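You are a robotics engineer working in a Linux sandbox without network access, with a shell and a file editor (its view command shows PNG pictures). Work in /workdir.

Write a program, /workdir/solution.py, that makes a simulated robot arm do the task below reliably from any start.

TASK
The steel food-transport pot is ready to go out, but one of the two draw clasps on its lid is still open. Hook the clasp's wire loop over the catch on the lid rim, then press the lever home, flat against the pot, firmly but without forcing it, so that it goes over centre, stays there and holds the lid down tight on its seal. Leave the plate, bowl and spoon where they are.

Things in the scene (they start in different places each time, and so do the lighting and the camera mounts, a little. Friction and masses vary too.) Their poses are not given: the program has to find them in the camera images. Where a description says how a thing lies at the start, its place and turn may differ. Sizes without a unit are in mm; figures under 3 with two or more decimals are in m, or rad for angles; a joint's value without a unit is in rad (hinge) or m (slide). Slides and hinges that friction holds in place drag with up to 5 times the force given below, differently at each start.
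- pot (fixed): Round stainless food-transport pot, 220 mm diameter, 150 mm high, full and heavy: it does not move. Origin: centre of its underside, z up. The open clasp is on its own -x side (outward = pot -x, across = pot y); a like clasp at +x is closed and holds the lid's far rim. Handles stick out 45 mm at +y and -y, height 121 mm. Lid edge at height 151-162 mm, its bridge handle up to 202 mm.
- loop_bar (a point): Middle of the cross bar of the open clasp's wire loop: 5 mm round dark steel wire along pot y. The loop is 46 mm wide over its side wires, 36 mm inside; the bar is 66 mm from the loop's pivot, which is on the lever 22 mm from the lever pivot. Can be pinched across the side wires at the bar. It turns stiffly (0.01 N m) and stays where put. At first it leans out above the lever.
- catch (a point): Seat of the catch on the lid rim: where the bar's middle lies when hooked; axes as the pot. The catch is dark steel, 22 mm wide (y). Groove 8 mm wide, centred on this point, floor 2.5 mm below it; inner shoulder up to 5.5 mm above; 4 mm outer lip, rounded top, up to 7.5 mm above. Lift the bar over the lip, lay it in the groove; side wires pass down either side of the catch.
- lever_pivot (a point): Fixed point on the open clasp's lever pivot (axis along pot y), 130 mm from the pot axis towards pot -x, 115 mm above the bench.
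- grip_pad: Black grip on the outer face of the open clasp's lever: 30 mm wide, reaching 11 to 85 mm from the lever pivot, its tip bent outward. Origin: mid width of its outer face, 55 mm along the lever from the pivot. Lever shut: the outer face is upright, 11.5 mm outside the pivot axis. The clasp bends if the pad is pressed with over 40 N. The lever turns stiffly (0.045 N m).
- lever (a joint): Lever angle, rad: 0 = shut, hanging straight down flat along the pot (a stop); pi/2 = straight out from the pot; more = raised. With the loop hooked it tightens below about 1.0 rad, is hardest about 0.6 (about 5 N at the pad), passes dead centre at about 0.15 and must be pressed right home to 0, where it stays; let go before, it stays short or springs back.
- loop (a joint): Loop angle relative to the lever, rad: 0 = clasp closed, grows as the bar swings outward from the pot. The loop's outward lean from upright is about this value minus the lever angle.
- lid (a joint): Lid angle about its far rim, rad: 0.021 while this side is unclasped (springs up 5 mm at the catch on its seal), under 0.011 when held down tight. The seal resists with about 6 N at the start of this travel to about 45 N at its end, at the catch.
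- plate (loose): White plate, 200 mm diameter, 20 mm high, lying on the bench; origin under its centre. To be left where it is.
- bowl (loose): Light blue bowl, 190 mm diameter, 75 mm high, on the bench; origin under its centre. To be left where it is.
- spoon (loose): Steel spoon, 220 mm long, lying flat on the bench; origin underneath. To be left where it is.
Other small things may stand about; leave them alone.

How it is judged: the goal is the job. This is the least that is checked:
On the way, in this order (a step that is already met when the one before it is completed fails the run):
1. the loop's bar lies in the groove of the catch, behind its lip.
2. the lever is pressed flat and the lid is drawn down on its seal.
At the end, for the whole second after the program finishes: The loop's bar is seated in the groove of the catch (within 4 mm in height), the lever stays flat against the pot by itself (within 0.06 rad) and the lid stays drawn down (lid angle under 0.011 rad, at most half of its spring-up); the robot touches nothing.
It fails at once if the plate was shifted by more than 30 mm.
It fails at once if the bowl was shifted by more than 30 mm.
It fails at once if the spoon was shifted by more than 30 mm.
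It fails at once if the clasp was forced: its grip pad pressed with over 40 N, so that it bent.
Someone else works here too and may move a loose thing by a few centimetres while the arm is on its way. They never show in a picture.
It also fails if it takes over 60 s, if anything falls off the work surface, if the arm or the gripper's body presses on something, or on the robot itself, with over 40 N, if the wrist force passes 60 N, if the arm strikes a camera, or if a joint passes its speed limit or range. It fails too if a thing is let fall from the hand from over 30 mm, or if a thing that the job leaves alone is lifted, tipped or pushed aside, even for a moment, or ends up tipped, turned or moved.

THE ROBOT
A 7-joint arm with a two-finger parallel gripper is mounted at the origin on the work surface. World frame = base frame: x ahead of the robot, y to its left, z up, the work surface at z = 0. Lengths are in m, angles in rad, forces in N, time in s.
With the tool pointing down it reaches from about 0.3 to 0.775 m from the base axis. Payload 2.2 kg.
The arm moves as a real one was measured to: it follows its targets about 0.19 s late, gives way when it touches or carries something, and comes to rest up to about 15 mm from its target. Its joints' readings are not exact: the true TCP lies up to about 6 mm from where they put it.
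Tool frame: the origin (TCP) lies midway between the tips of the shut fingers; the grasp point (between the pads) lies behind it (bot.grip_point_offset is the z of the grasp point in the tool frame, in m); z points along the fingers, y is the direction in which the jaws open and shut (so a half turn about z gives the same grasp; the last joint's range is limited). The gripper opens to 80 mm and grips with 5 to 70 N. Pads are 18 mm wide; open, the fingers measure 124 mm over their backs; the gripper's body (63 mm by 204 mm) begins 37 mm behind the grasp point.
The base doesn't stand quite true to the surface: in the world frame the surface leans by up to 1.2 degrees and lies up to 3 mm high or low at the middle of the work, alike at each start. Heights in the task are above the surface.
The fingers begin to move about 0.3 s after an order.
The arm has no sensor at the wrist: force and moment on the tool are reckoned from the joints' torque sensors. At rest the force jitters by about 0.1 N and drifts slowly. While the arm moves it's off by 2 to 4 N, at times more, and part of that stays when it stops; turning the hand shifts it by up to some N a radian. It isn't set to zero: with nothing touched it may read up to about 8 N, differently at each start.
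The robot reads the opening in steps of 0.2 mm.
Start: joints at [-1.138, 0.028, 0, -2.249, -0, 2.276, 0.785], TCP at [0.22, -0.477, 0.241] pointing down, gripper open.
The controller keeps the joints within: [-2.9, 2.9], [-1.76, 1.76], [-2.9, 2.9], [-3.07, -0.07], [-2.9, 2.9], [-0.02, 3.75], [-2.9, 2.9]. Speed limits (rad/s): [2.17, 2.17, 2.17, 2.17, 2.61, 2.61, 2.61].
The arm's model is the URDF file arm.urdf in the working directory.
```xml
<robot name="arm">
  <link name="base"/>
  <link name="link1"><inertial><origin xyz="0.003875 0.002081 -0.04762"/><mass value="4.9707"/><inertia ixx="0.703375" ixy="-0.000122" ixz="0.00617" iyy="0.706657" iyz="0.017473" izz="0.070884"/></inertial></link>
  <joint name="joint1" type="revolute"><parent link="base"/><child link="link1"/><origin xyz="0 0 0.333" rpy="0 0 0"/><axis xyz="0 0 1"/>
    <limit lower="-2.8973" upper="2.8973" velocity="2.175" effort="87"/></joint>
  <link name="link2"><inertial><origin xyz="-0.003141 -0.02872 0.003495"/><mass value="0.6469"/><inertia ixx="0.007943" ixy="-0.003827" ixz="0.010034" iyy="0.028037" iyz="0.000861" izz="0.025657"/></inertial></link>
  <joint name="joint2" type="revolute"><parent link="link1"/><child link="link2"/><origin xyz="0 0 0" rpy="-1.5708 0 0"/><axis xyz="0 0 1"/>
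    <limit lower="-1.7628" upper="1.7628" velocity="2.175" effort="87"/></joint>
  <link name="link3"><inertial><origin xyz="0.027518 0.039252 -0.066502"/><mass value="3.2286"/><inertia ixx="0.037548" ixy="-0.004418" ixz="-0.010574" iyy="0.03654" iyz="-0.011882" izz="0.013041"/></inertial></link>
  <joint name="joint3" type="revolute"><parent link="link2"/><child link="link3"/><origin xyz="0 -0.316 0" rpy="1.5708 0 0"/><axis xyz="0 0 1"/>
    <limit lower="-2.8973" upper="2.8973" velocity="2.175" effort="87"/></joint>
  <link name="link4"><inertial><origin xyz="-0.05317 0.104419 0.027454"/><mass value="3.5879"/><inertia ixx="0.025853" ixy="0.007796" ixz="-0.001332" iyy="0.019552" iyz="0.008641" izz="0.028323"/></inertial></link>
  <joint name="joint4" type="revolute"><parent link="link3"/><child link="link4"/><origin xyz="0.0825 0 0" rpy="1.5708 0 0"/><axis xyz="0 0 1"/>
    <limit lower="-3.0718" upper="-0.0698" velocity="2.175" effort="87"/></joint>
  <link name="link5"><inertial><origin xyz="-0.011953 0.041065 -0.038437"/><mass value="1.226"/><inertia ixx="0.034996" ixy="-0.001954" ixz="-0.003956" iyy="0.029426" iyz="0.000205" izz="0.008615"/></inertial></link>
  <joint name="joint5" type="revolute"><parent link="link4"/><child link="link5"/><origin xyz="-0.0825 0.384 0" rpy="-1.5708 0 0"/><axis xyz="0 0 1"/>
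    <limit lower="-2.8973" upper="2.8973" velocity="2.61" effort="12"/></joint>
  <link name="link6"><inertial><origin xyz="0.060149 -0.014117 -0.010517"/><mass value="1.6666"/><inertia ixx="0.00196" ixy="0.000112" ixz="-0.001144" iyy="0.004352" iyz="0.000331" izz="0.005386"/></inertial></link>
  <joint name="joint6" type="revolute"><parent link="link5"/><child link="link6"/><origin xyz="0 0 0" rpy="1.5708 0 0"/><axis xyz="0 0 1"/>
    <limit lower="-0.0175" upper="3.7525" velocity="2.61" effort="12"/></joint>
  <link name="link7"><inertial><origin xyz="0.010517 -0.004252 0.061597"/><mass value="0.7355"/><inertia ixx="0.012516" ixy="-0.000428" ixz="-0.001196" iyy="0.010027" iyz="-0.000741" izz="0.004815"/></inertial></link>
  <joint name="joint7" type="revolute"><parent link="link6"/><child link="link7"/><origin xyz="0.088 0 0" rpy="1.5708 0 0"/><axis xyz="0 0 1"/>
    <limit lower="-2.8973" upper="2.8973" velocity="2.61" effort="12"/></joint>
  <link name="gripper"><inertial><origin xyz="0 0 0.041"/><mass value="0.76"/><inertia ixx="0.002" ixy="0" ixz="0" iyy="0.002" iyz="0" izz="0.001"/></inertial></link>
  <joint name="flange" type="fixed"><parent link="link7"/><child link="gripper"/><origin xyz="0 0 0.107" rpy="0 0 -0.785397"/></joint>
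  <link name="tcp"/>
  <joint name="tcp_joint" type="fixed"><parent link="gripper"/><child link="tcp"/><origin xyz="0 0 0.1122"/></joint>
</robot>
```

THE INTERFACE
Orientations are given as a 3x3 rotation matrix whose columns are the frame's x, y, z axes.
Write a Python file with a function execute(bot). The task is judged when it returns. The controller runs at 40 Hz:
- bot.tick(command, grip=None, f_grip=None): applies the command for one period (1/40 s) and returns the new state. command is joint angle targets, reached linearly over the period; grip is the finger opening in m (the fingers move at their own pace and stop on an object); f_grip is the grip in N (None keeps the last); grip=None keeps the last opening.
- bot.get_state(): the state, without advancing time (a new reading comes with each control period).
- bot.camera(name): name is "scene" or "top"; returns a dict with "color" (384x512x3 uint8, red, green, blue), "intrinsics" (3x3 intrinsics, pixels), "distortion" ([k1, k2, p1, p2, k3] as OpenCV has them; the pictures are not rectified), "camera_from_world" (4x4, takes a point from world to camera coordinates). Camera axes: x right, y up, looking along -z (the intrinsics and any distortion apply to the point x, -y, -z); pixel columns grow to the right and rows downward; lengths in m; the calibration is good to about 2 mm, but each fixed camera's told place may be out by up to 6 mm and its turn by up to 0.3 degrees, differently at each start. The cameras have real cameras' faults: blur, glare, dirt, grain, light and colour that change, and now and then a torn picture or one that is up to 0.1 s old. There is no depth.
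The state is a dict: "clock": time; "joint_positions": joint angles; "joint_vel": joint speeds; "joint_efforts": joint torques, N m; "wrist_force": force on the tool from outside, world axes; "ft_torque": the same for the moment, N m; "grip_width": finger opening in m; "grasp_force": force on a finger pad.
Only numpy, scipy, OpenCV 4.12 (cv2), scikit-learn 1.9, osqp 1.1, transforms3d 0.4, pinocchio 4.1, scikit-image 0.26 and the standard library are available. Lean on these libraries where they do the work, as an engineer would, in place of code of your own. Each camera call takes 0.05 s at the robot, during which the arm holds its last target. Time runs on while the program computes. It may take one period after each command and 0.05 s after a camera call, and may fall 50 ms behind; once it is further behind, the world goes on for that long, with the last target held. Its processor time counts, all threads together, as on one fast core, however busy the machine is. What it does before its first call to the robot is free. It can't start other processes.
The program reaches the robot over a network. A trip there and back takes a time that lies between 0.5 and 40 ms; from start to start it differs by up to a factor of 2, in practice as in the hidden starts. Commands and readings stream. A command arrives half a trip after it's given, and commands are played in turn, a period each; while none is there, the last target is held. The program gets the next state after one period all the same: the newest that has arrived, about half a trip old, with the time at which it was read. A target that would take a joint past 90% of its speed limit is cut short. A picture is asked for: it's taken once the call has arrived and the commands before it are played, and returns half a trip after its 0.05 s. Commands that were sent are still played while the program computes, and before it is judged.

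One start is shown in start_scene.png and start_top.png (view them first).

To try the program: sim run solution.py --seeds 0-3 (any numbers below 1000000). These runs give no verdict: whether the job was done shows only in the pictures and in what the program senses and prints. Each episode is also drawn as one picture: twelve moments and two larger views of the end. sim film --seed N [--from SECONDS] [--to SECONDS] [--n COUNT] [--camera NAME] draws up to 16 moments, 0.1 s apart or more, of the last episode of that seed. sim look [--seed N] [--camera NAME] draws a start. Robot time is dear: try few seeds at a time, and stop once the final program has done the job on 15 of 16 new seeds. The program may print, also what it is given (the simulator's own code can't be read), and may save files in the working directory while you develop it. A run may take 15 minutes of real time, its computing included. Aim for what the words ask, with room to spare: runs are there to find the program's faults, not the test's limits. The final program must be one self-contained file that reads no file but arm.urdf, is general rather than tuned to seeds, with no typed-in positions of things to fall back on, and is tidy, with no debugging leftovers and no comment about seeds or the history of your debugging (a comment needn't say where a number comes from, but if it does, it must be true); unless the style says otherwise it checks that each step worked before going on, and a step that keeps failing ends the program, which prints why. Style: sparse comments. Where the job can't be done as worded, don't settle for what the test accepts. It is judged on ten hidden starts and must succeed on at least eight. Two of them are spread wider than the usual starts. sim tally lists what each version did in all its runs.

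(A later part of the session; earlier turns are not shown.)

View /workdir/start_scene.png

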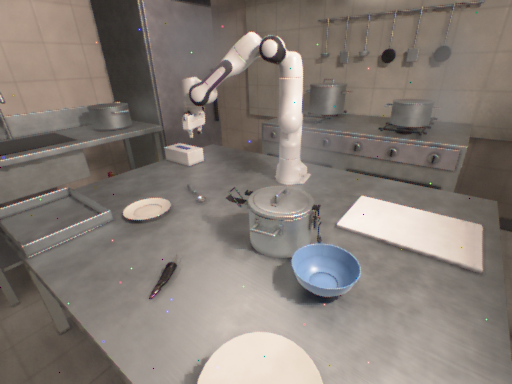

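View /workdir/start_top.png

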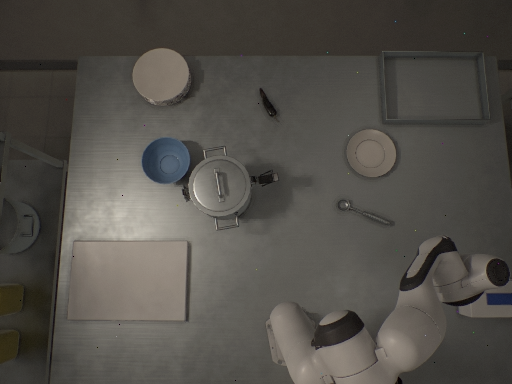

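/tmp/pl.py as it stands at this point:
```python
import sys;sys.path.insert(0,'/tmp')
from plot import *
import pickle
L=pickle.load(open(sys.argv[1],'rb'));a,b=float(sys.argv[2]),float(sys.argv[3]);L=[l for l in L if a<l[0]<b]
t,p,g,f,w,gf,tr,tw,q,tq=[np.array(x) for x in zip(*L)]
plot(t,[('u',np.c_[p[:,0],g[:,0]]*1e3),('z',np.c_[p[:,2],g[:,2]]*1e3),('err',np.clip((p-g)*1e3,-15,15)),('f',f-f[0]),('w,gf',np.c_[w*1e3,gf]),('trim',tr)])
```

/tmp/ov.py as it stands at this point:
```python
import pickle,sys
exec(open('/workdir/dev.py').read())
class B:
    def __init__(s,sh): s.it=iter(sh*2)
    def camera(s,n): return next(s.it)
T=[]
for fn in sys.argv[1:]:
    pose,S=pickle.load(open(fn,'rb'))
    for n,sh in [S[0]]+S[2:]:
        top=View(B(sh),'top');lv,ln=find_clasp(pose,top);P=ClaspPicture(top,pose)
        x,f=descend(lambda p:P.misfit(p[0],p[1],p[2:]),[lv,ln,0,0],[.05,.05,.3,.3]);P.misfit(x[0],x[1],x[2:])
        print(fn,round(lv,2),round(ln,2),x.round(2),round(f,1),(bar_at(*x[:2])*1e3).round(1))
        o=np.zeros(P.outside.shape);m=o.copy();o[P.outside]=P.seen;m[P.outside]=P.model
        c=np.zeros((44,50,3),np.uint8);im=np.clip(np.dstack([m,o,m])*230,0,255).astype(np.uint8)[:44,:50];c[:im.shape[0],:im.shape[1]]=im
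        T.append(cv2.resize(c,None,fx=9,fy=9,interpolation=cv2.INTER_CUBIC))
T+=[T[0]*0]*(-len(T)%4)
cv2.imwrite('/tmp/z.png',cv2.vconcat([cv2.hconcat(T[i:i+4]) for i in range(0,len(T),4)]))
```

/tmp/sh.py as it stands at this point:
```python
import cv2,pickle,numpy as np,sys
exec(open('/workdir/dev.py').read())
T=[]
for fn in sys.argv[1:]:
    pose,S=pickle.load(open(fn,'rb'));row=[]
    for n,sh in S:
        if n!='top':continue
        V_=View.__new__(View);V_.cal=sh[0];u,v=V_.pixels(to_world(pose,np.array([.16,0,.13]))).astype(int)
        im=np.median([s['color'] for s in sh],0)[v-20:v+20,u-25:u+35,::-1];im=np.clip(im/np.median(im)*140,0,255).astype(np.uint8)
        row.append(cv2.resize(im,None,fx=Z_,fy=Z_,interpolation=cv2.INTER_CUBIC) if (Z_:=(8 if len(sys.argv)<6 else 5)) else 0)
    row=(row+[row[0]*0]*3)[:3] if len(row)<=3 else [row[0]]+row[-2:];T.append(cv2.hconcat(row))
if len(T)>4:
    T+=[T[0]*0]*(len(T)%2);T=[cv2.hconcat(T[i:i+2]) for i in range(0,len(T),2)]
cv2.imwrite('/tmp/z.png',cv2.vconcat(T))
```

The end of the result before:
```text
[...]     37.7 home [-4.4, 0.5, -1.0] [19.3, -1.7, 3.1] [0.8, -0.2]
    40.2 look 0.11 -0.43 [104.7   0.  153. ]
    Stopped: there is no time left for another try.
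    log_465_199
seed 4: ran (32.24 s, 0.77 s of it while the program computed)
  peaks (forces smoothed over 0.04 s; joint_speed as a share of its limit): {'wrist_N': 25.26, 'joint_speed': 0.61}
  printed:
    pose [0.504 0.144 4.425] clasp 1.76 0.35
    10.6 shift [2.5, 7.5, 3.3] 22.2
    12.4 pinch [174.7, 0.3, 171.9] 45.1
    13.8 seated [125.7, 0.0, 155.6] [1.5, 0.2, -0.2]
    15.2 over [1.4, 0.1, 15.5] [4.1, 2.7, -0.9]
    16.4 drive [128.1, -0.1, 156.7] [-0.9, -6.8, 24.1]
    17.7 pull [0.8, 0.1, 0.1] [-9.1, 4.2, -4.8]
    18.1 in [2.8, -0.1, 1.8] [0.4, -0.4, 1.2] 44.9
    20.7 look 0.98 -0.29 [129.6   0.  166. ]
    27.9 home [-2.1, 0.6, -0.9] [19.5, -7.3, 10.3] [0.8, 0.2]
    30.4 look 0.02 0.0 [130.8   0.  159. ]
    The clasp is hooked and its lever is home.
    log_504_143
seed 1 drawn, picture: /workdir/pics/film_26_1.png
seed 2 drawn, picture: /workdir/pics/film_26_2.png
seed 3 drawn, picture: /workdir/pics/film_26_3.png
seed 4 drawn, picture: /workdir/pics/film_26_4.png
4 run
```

```bash
cd /workdir; python /tmp/pl.py data/log_561_148.pkl 11 20; cp /tmp/z.png /tmp/a.png; python /tmp/sh.py data/shots_*; cp /tmp/z.png /tmp/b.png; python /tmp/ov.py data/shots_*
```

View /tmp/a.png

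View /tmp/b.png

View /tmp/z.png

```text
data/shots_465_199.pkl 1.31 0.6 [ 1.36  0.59  0.07 -0.06] 19.1 [188.4   0.  165.2]
data/shots_465_199.pkl 1.06 -0.16 [ 1.06 -0.17  0.12  0.21] 10.7 [138.    0.  169.3]
data/shots_465_199.pkl 1.09 -0.31 [ 1.1  -0.3  -0.19  0.28] 9.4 [130.    0.  168.1]
data/shots_465_199.pkl 0.11 -0.43 [ 0.09 -0.57  0.25  0.33] 29.0 [ 96.7   0.  148.8]
data/shots_504_143.pkl 1.76 0.35 [ 1.75  0.35  0.47 -0.15] 13.8 [174.4   0.  180.8]
data/shots_504_143.pkl 0.98 -0.29 [ 0.97 -0.27 -0.16 -0.17] 10.6 [130.7   0.  166.2]
data/shots_504_143.pkl 0.02 0.0 [ 0.03  0.01 -0.05 -0.09] 28.3 [131.5   0.  159. ]
data/shots_561_148.pkl 1.81 0.45 [ 1.82  0.44  0.1  -0.13] 9.7 [179.7   0.  180. ]
data/shots_561_148.pkl 0.3 0.01 [ 0.31  0.02 -0.81  0.36] 11.1 [138.1   0.  160.1]
data/shots_561_148.pkl 0.95 -0.27 [ 0.97 -0.25 -1.24  0.2 ] 4.4 [131.7   0.  166.5]
data/shots_561_148.pkl -0.08 -0.04 [-0.08 -0.04  0.28 -0.37] 14.4 [125.2   0.  159. ]
data/shots_597_74.pkl 1.8 0.49 [1.79 0.48 0.59 0.02] 23.5 [181.8   0.  178.5]
data/shots_597_74.pkl 1.03 -0.25 [ 1.05 -0.26 -0.28 -0.1 ] 21.6 [132.5   0.  168. ]
data/shots_597_74.pkl 0.08 -0.05 [ 0.06 -0.05  0.45  0.04] 67.9 [127.8   0.  158.9]
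```

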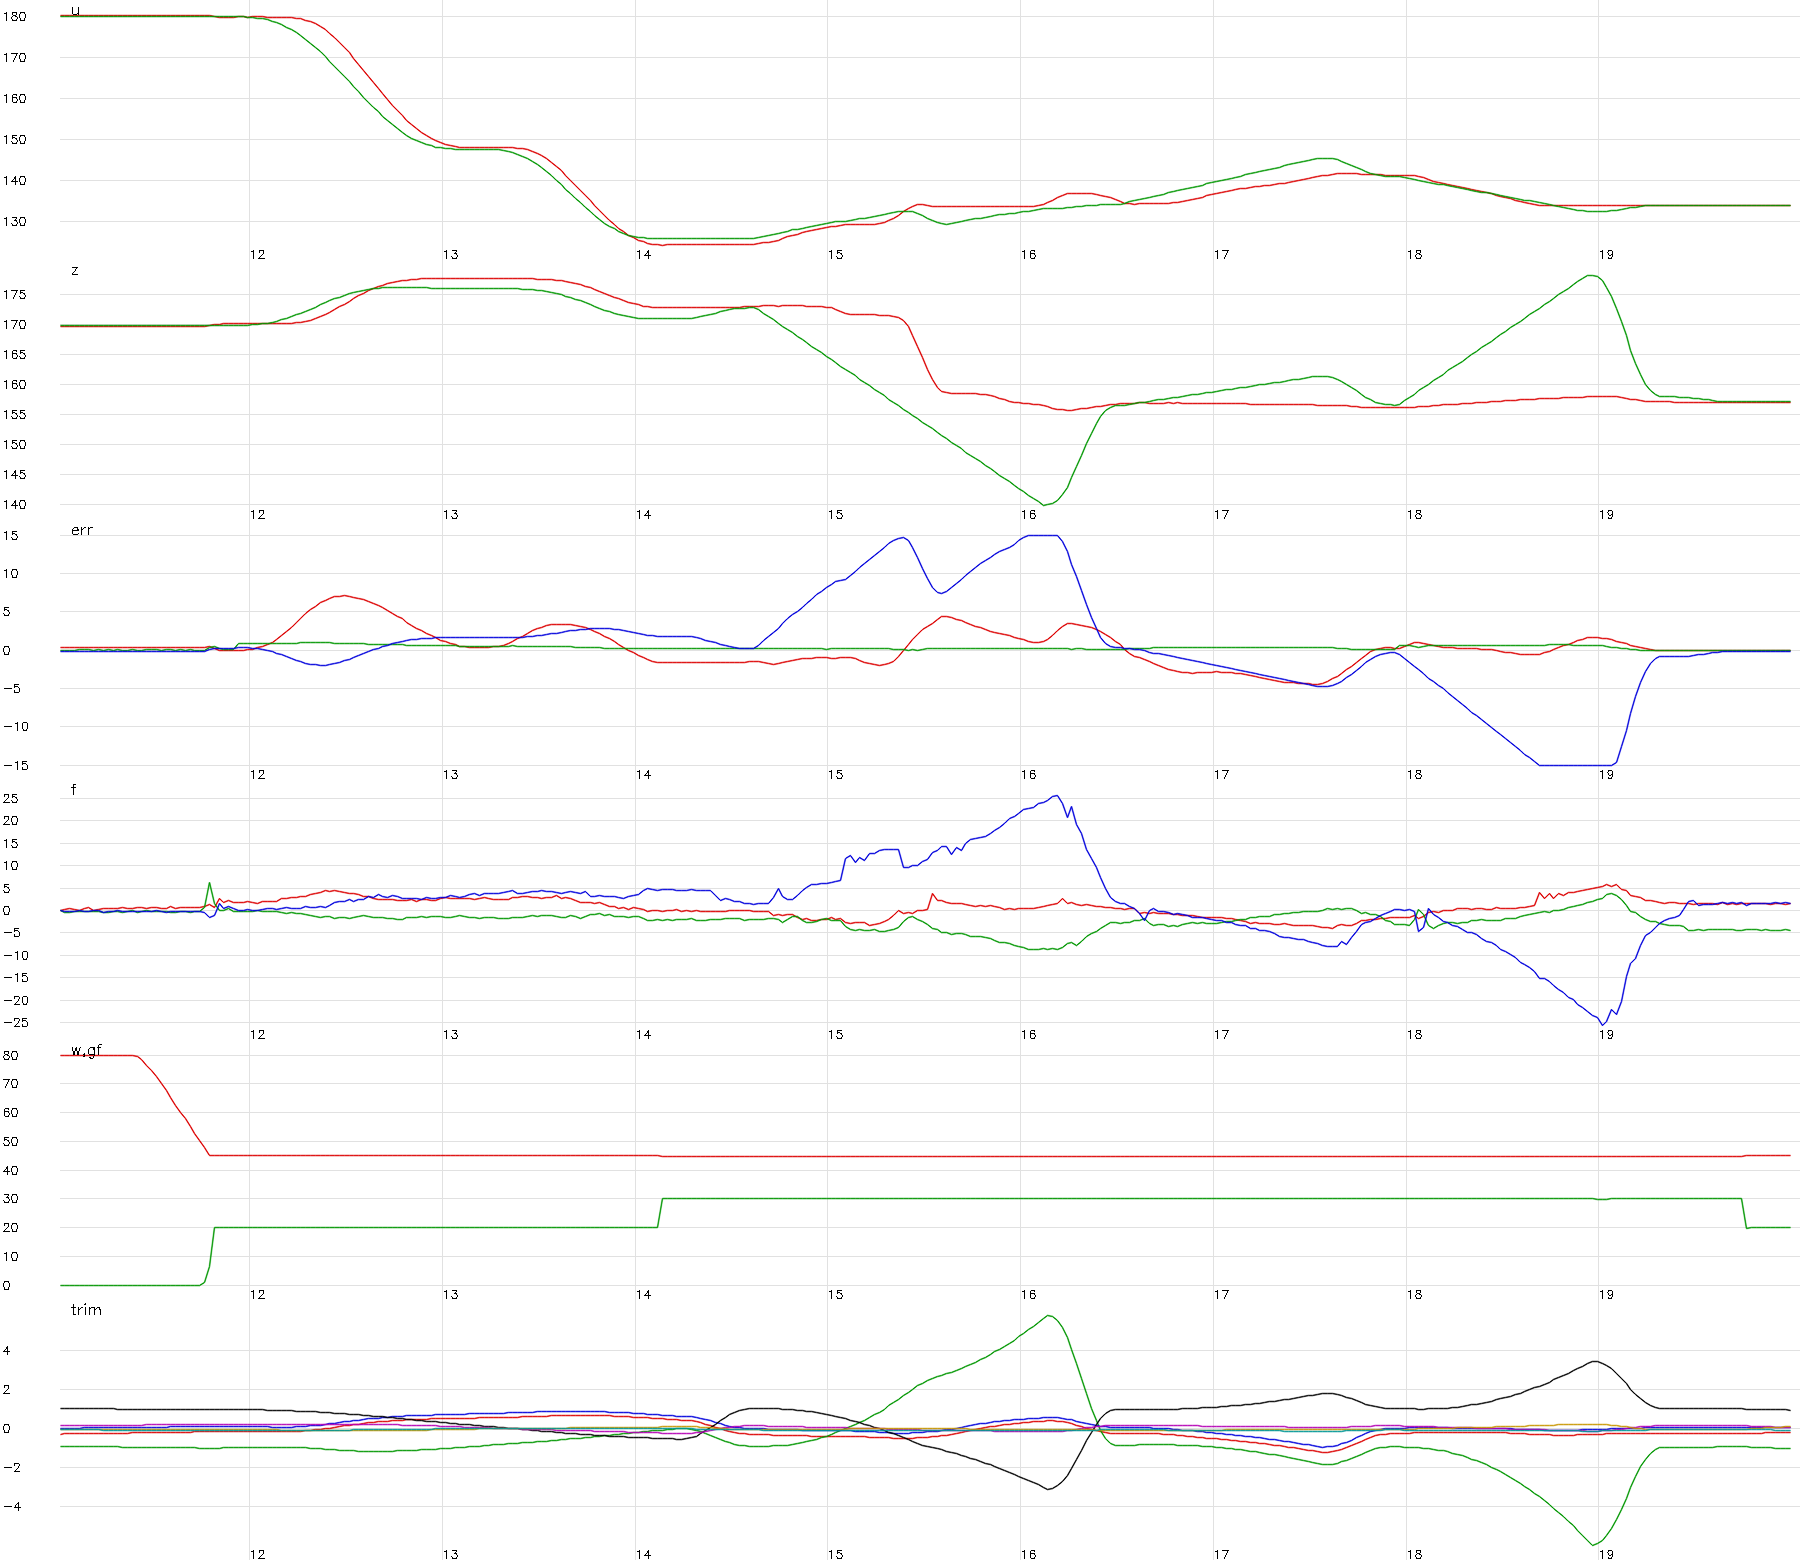

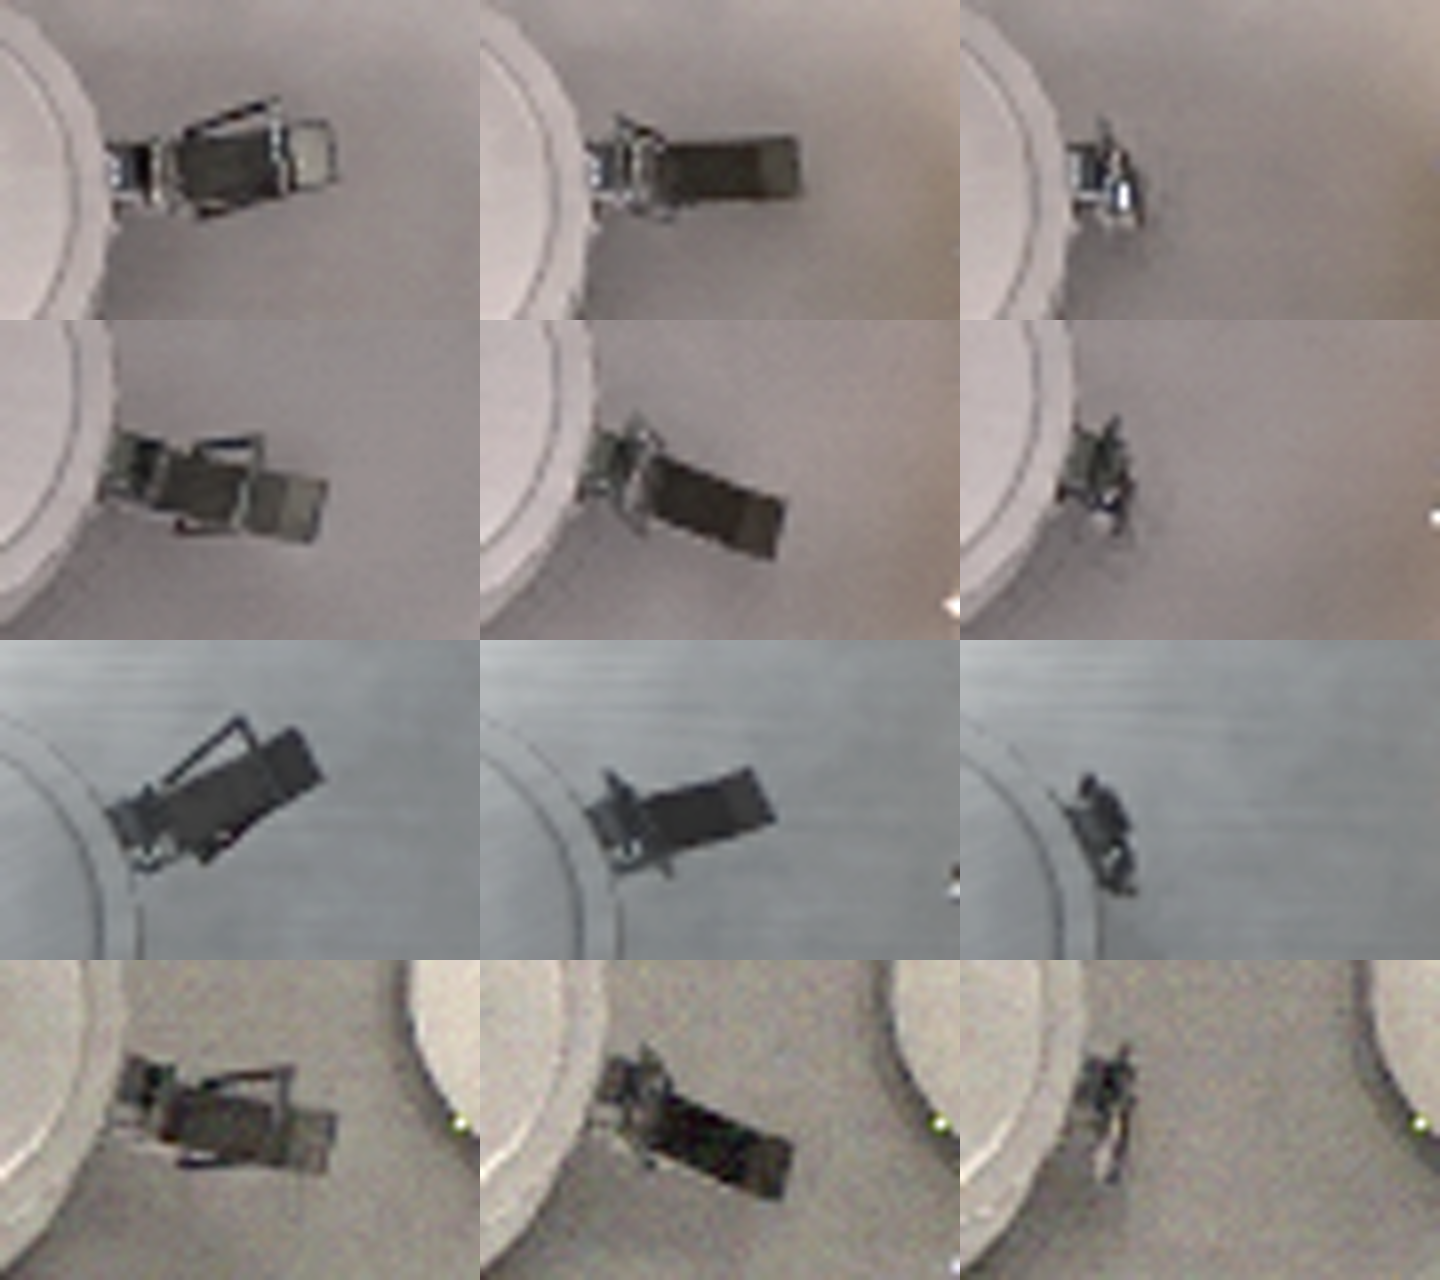

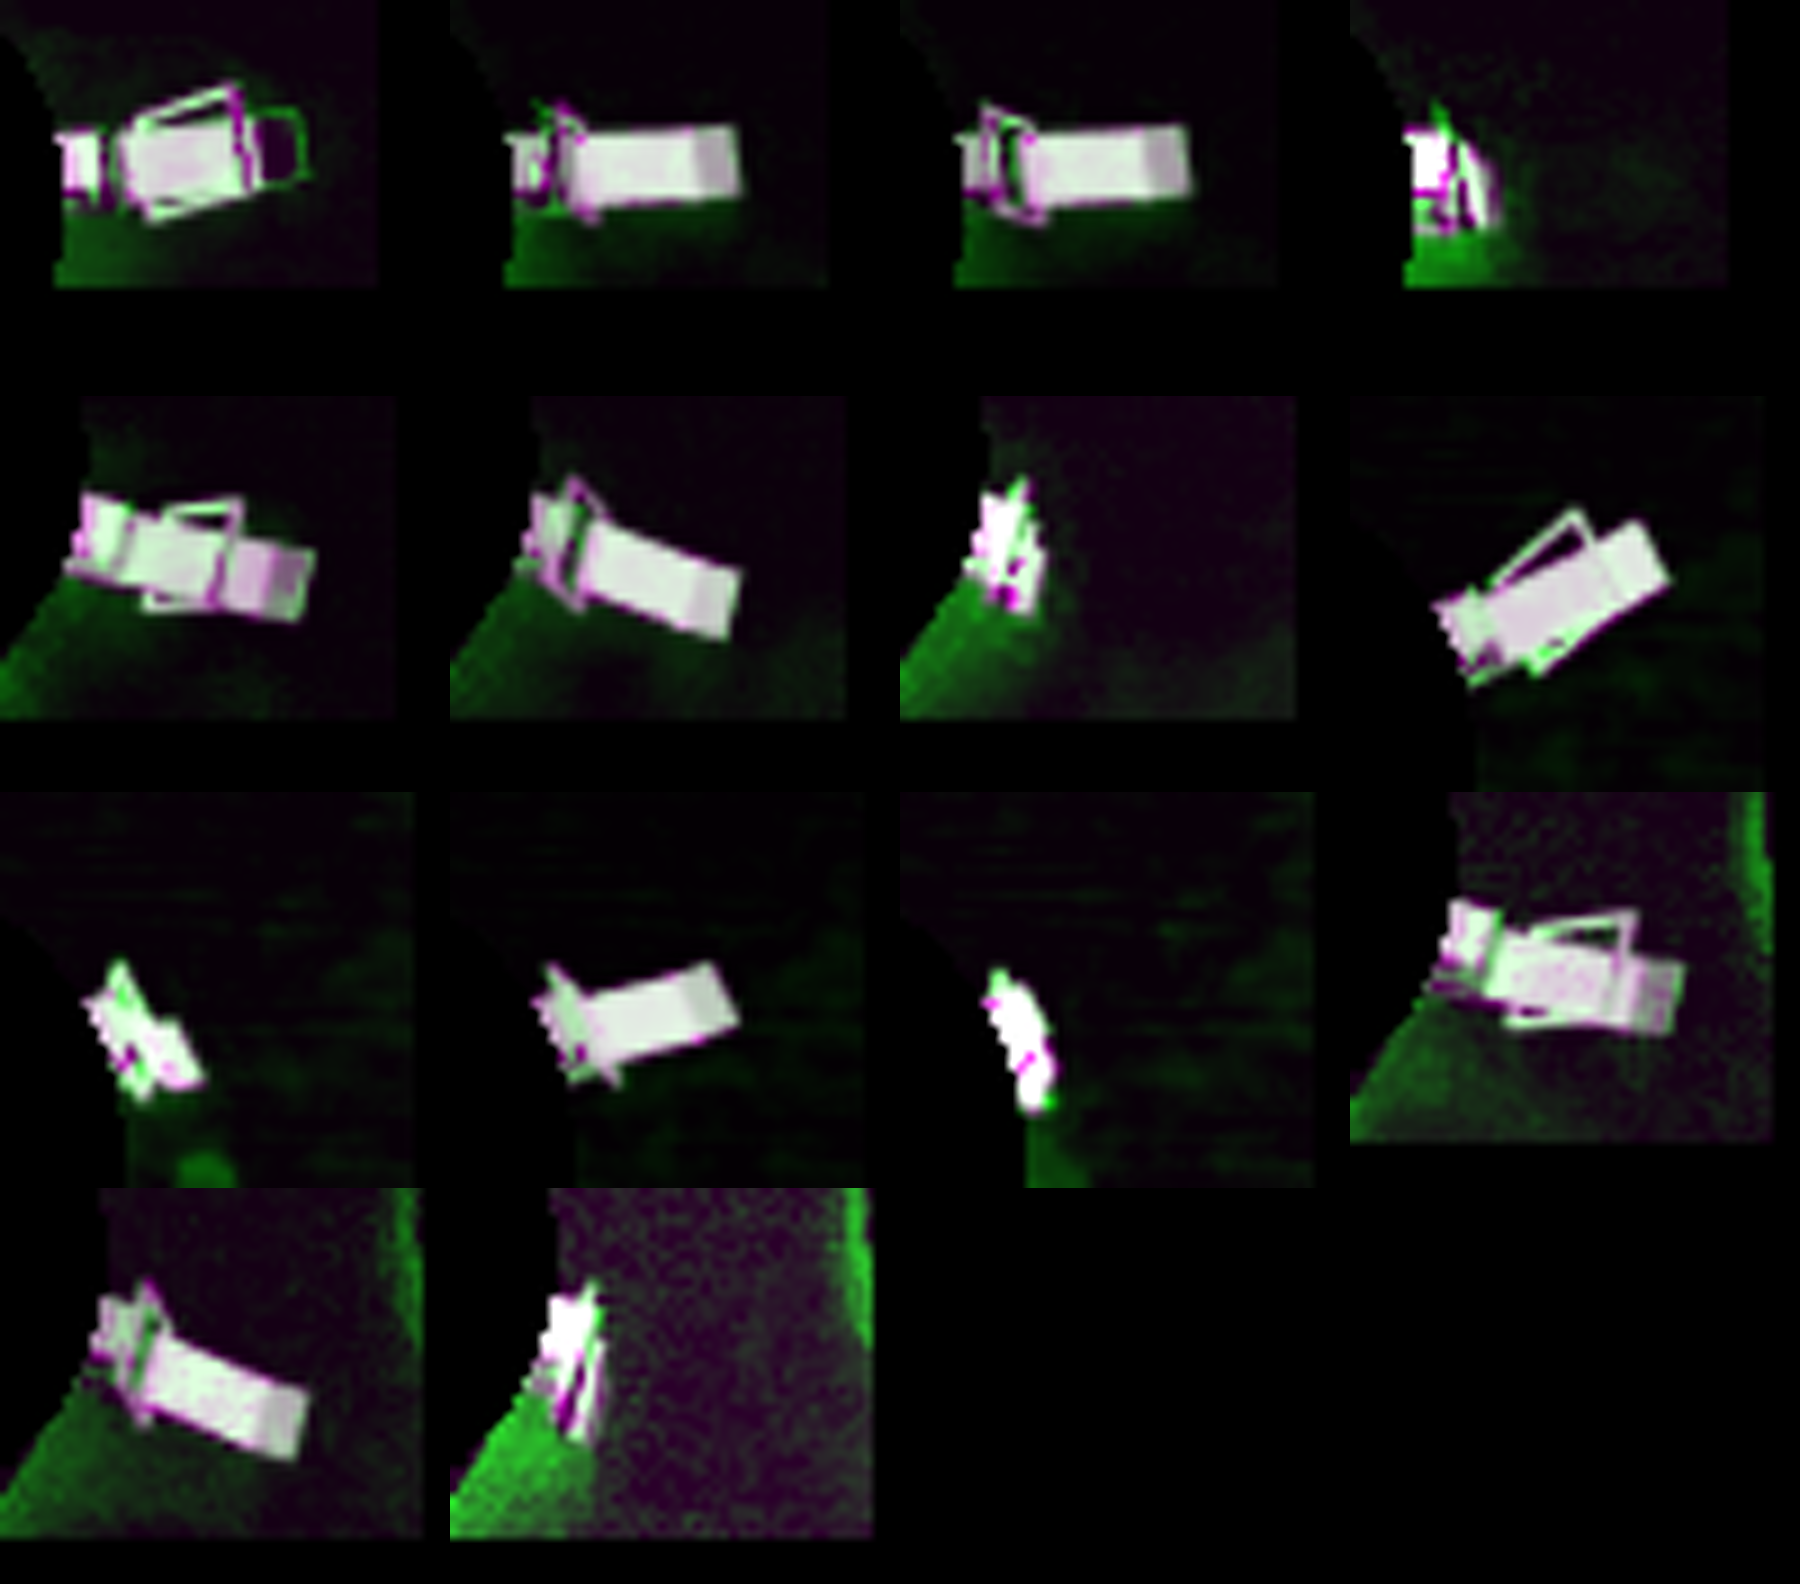

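```bash
cd /workdir; cat > /tmp/d1.py <<'E'
import pickle,sys
exec(open('/workdir/dev.py').read())
class B:
    def __init__(s,sh): s.it=iter(sh*2)
    def camera(s,n): return next(s.it)
pose,S=pickle.load(open('data/shots_561_148.pkl','rb'))
rows=[]
for n,sh in [S[0],S[1],S[3]]:
    v=View(B(sh),n);P=ClaspPicture(v,pose);row=[]
    for lv in ((1.5,1.6,1.7,1.8,1.9) if sh is not S[3][1] else (.9,1,1.1)):
        x,f=descend(lambda p:P.misfit(lv,p[0],p[1:]),[.45 if lv>1.2 else -.35,*((0,0) if n=='top' else (-3.8,2))],[.05,.3,.3]);print(n,lv,x.round(2),round(f,1))
        if lv in (1.6,1.8,1,1.1):
            c=P.corner;im=np.exp(v.log)[c[1]:c[1]+56,c[0]:c[0]+56];im=np.clip(im/np.median(im)*140,0,255).astype(np.uint8)
            im=cv2.cvtColor(cv2.resize(im,None,fx=11,fy=11,interpolation=cv2.INTER_CUBIC),cv2.COLOR_GRAY2BGR)
            def L(pts,col,cl=False): cv2.polylines(im,[np.int32((P.project(np.array(pts),x[1:])+.5)*11)],cl,col)
            h,b=on_lever(lv,CRANK),bar_at(lv,x[0]);s=.0205*V;L([h+s,b+s,b-s,h-s],(0,0,255));s=.015*V
            e=[on_lever(lv,.011,PAD_FACE),on_lever(lv,.069,PAD_FACE),on_lever(lv,.085,PAD_FACE+.007)];L([p+s for p in e]+[p-s for p in e[::-1]],(0,255,0),True)
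            L(box([.113,.131],[-.011,.011],[.17])[[0,1,3,2]],(255,255,0),True);L(circle(.111,.16),(255,0,0),True);row.append(im)
    rows.append(cv2.vconcat(row))
cv2.imwrite('/tmp/z.png',cv2.hconcat(rows))
E
python /tmp/d1.py;  python /tmp/pl.py data/log_561_148.pkl 3 12.5; cp /tmp/z.png /tmp/a.png; python /tmp/d1.py >/dev/null
```

View /tmp/z.png

View /tmp/a.png

```text
top 1.5 [ 0.5  -0.5  -0.53] 13.2
top 1.6 [ 0.49 -0.58 -0.38] 11.0
top 1.7 [ 0.46 -0.31 -0.22] 9.8
top 1.8 [ 0.44  0.04 -0.24] 9.5
top 1.9 [ 0.42  0.33 -0.02] 10.6
scene 1.5 [ 0.67 -2.5  -0.41] 67.3
scene 1.6 [ 0.55 -3.02  0.84] 55.5
scene 1.7 [ 0.53 -3.39  1.48] 47.5
scene 1.8 [ 0.48 -3.96  2.17] 47.4
scene 1.9 [ 0.4  -4.4   3.06] 53.2
top 0.9 [-0.26 -0.77 -0.16] 5.2
top 1 [-0.25 -1.48  0.32] 4.4
top 1.1 [-0.24 -2.04  0.78] 5.4
```

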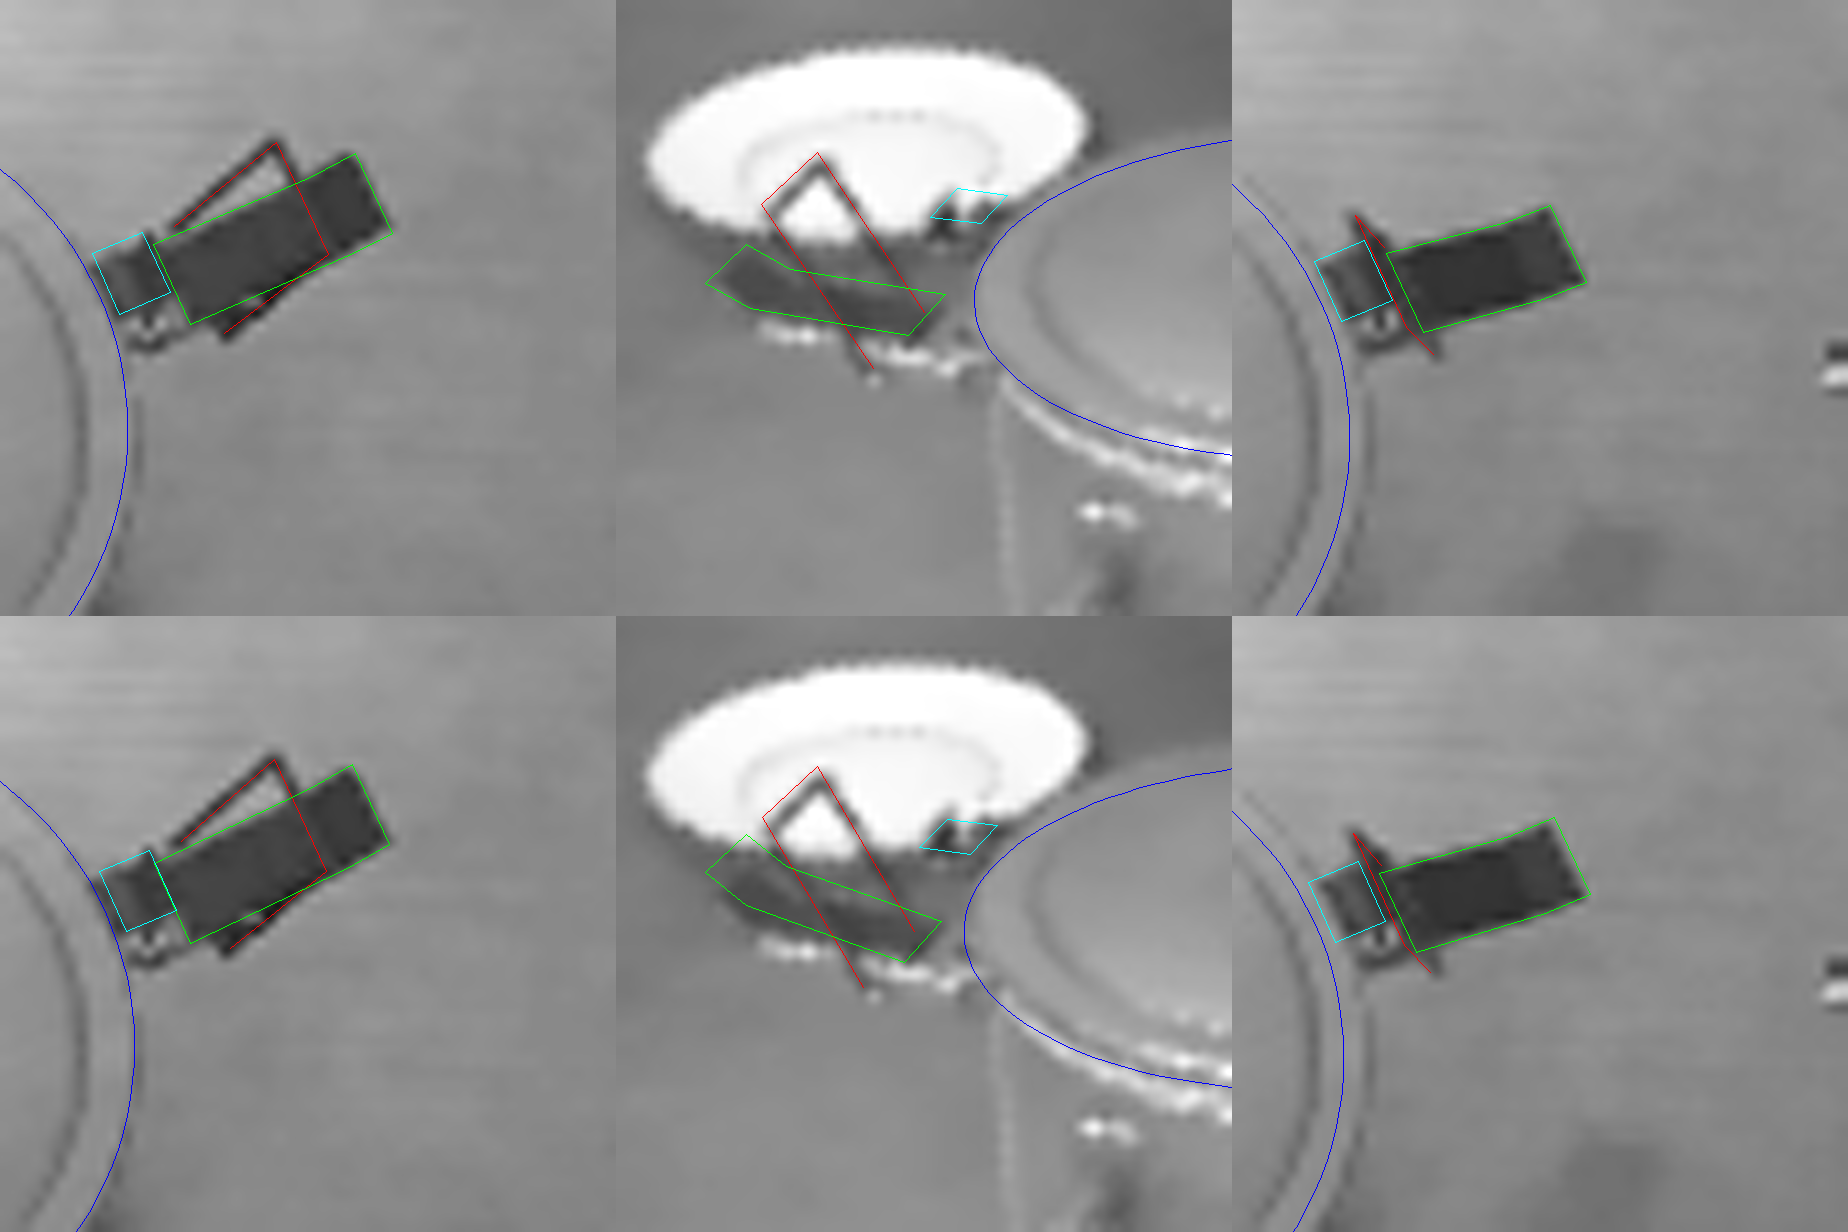

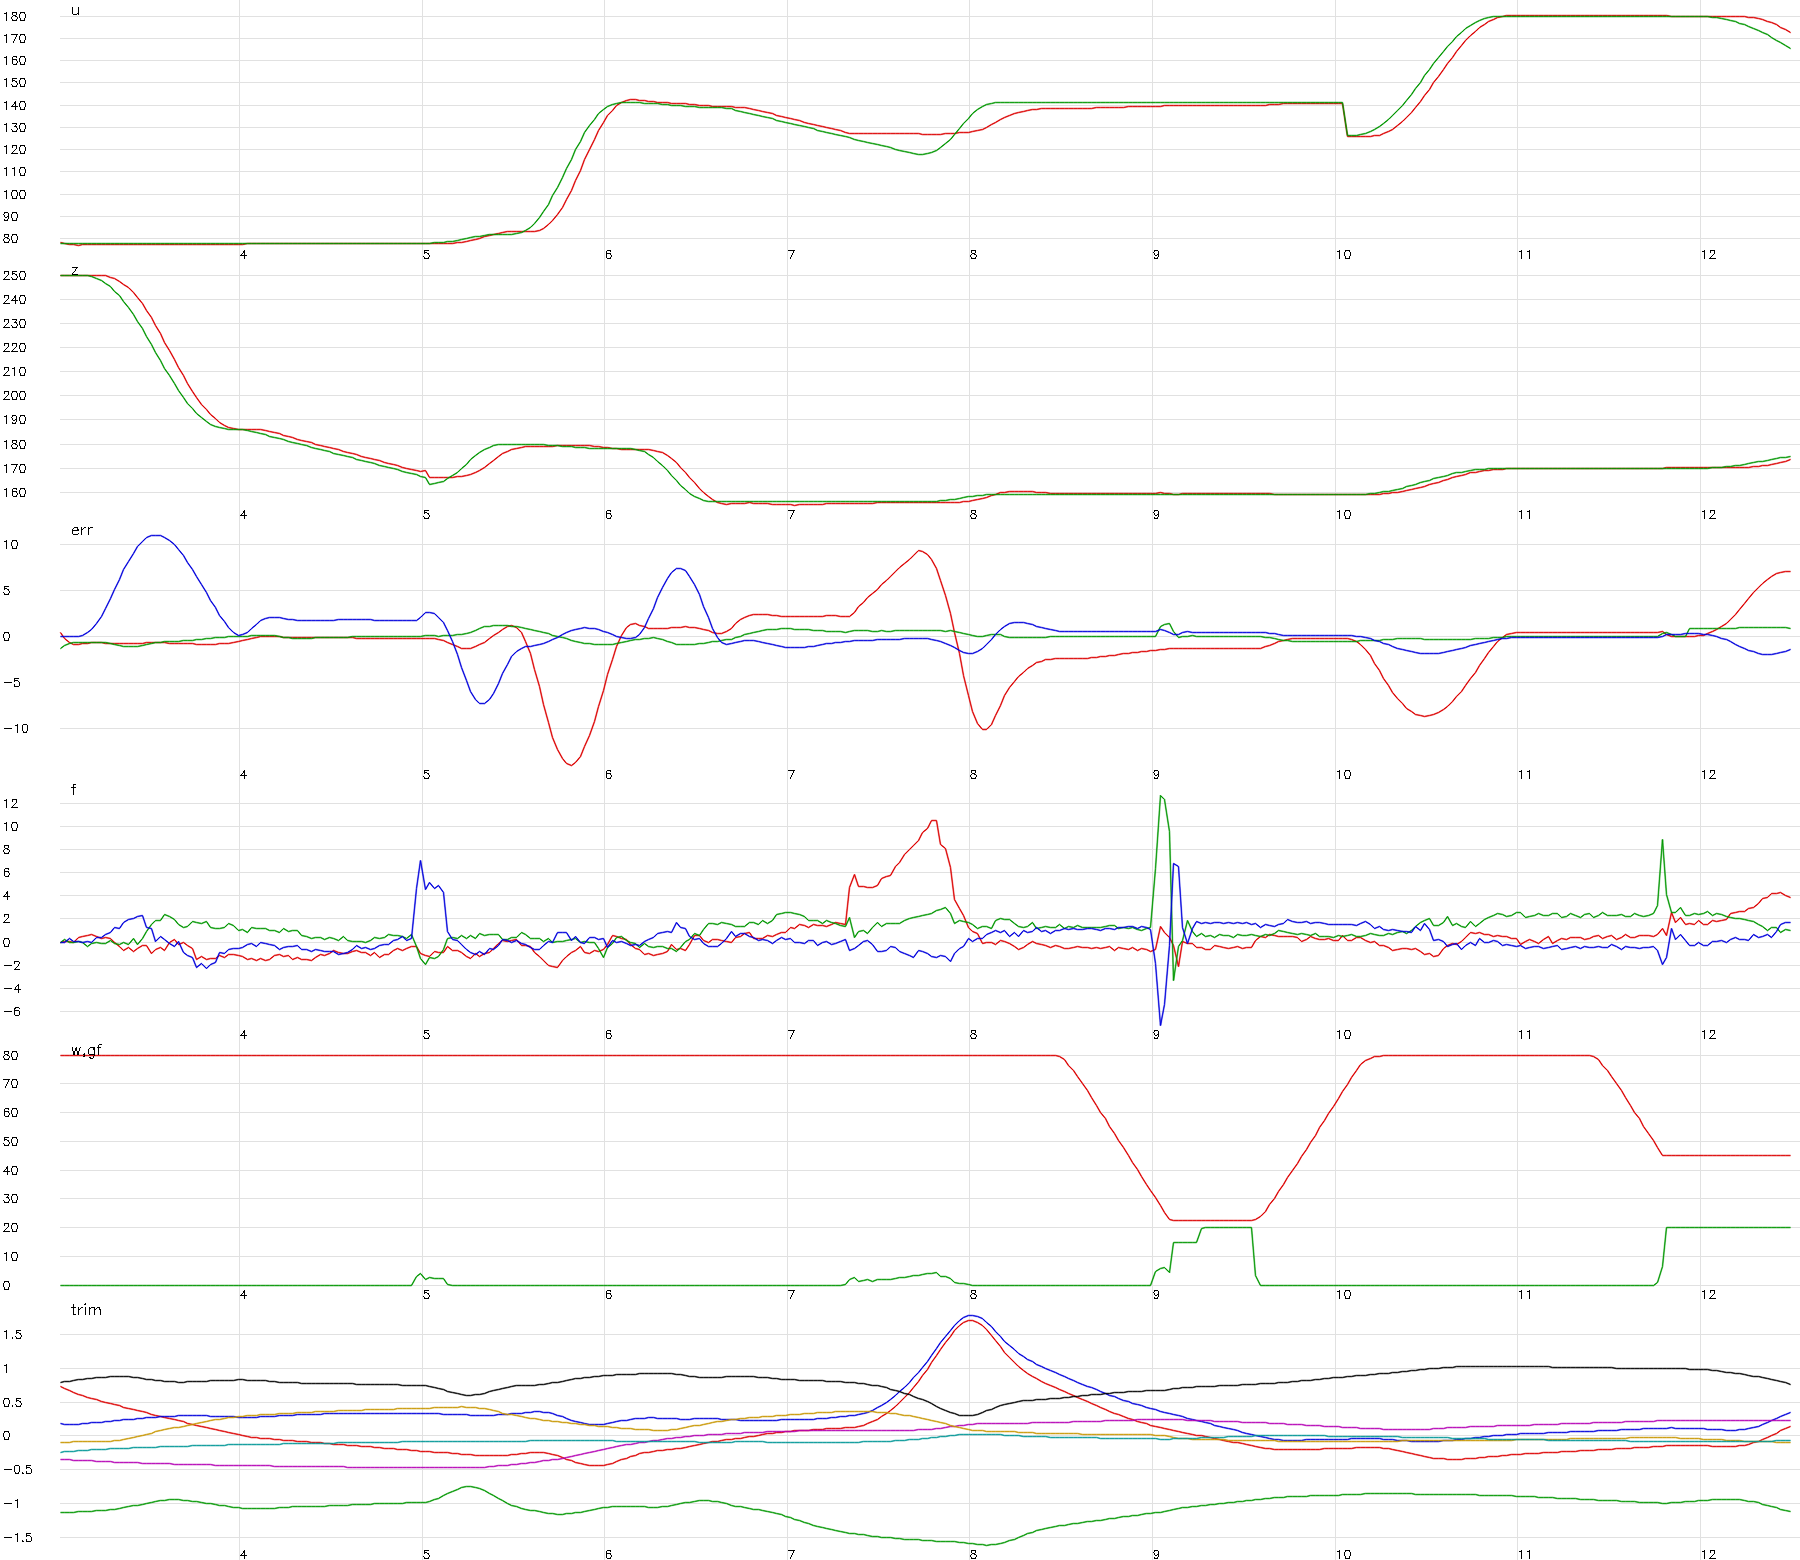

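```bash
cd /workdir; cat > /tmp/pp.py <<'E'
import sys,pickle,numpy as np,cv2
T=[]
for fn in sys.argv[1:]:
    L=pickle.load(open(fn,'rb'));t,p,g,f,w,gf=[np.array(x) for x in list(zip(*L))[:6]]
    k=np.flatnonzero((p[:,2]<.125)&(w<.005));im=np.full((300,470,3),255,np.uint8)
    if len(k):
        i0=k[0]+25;f=f-f[i0];k=k[k>=i0]
        for u in range(140,200,10):cv2.line(im,((u-135)*7,0),((u-135)*7,300),(220,)*3);cv2.putText(im,str(u),((u-135)*7,295),0,.4,0)
        for y in range(0,30,5):cv2.line(im,(0,240-y*9),(470,240-y*9),(220,)*3);cv2.putText(im,str(y),(0,240-y*9),0,.4,0)
        for y,c in ((f[:,0],(0,0,220)),(f[:,2],(220,0,0)),(gf*2,(0,150,0))):
            cv2.polylines(im,[np.int32(np.c_[(p[k,0]*1e3-135)*7,240-y[k]*9])],False,c,1,cv2.LINE_AA)
    cv2.putText(im,fn,(200,15),0,.5,0);T.append(im)
T+=[T[0]*0]*(-len(T)%4)
cv2.imwrite('/tmp/a.png',cv2.vconcat([cv2.hconcat(T[i:i+4]) for i in range(0,len(T),4)]))
E
python /tmp/pp.py data/log_*
```

View /tmp/a.png

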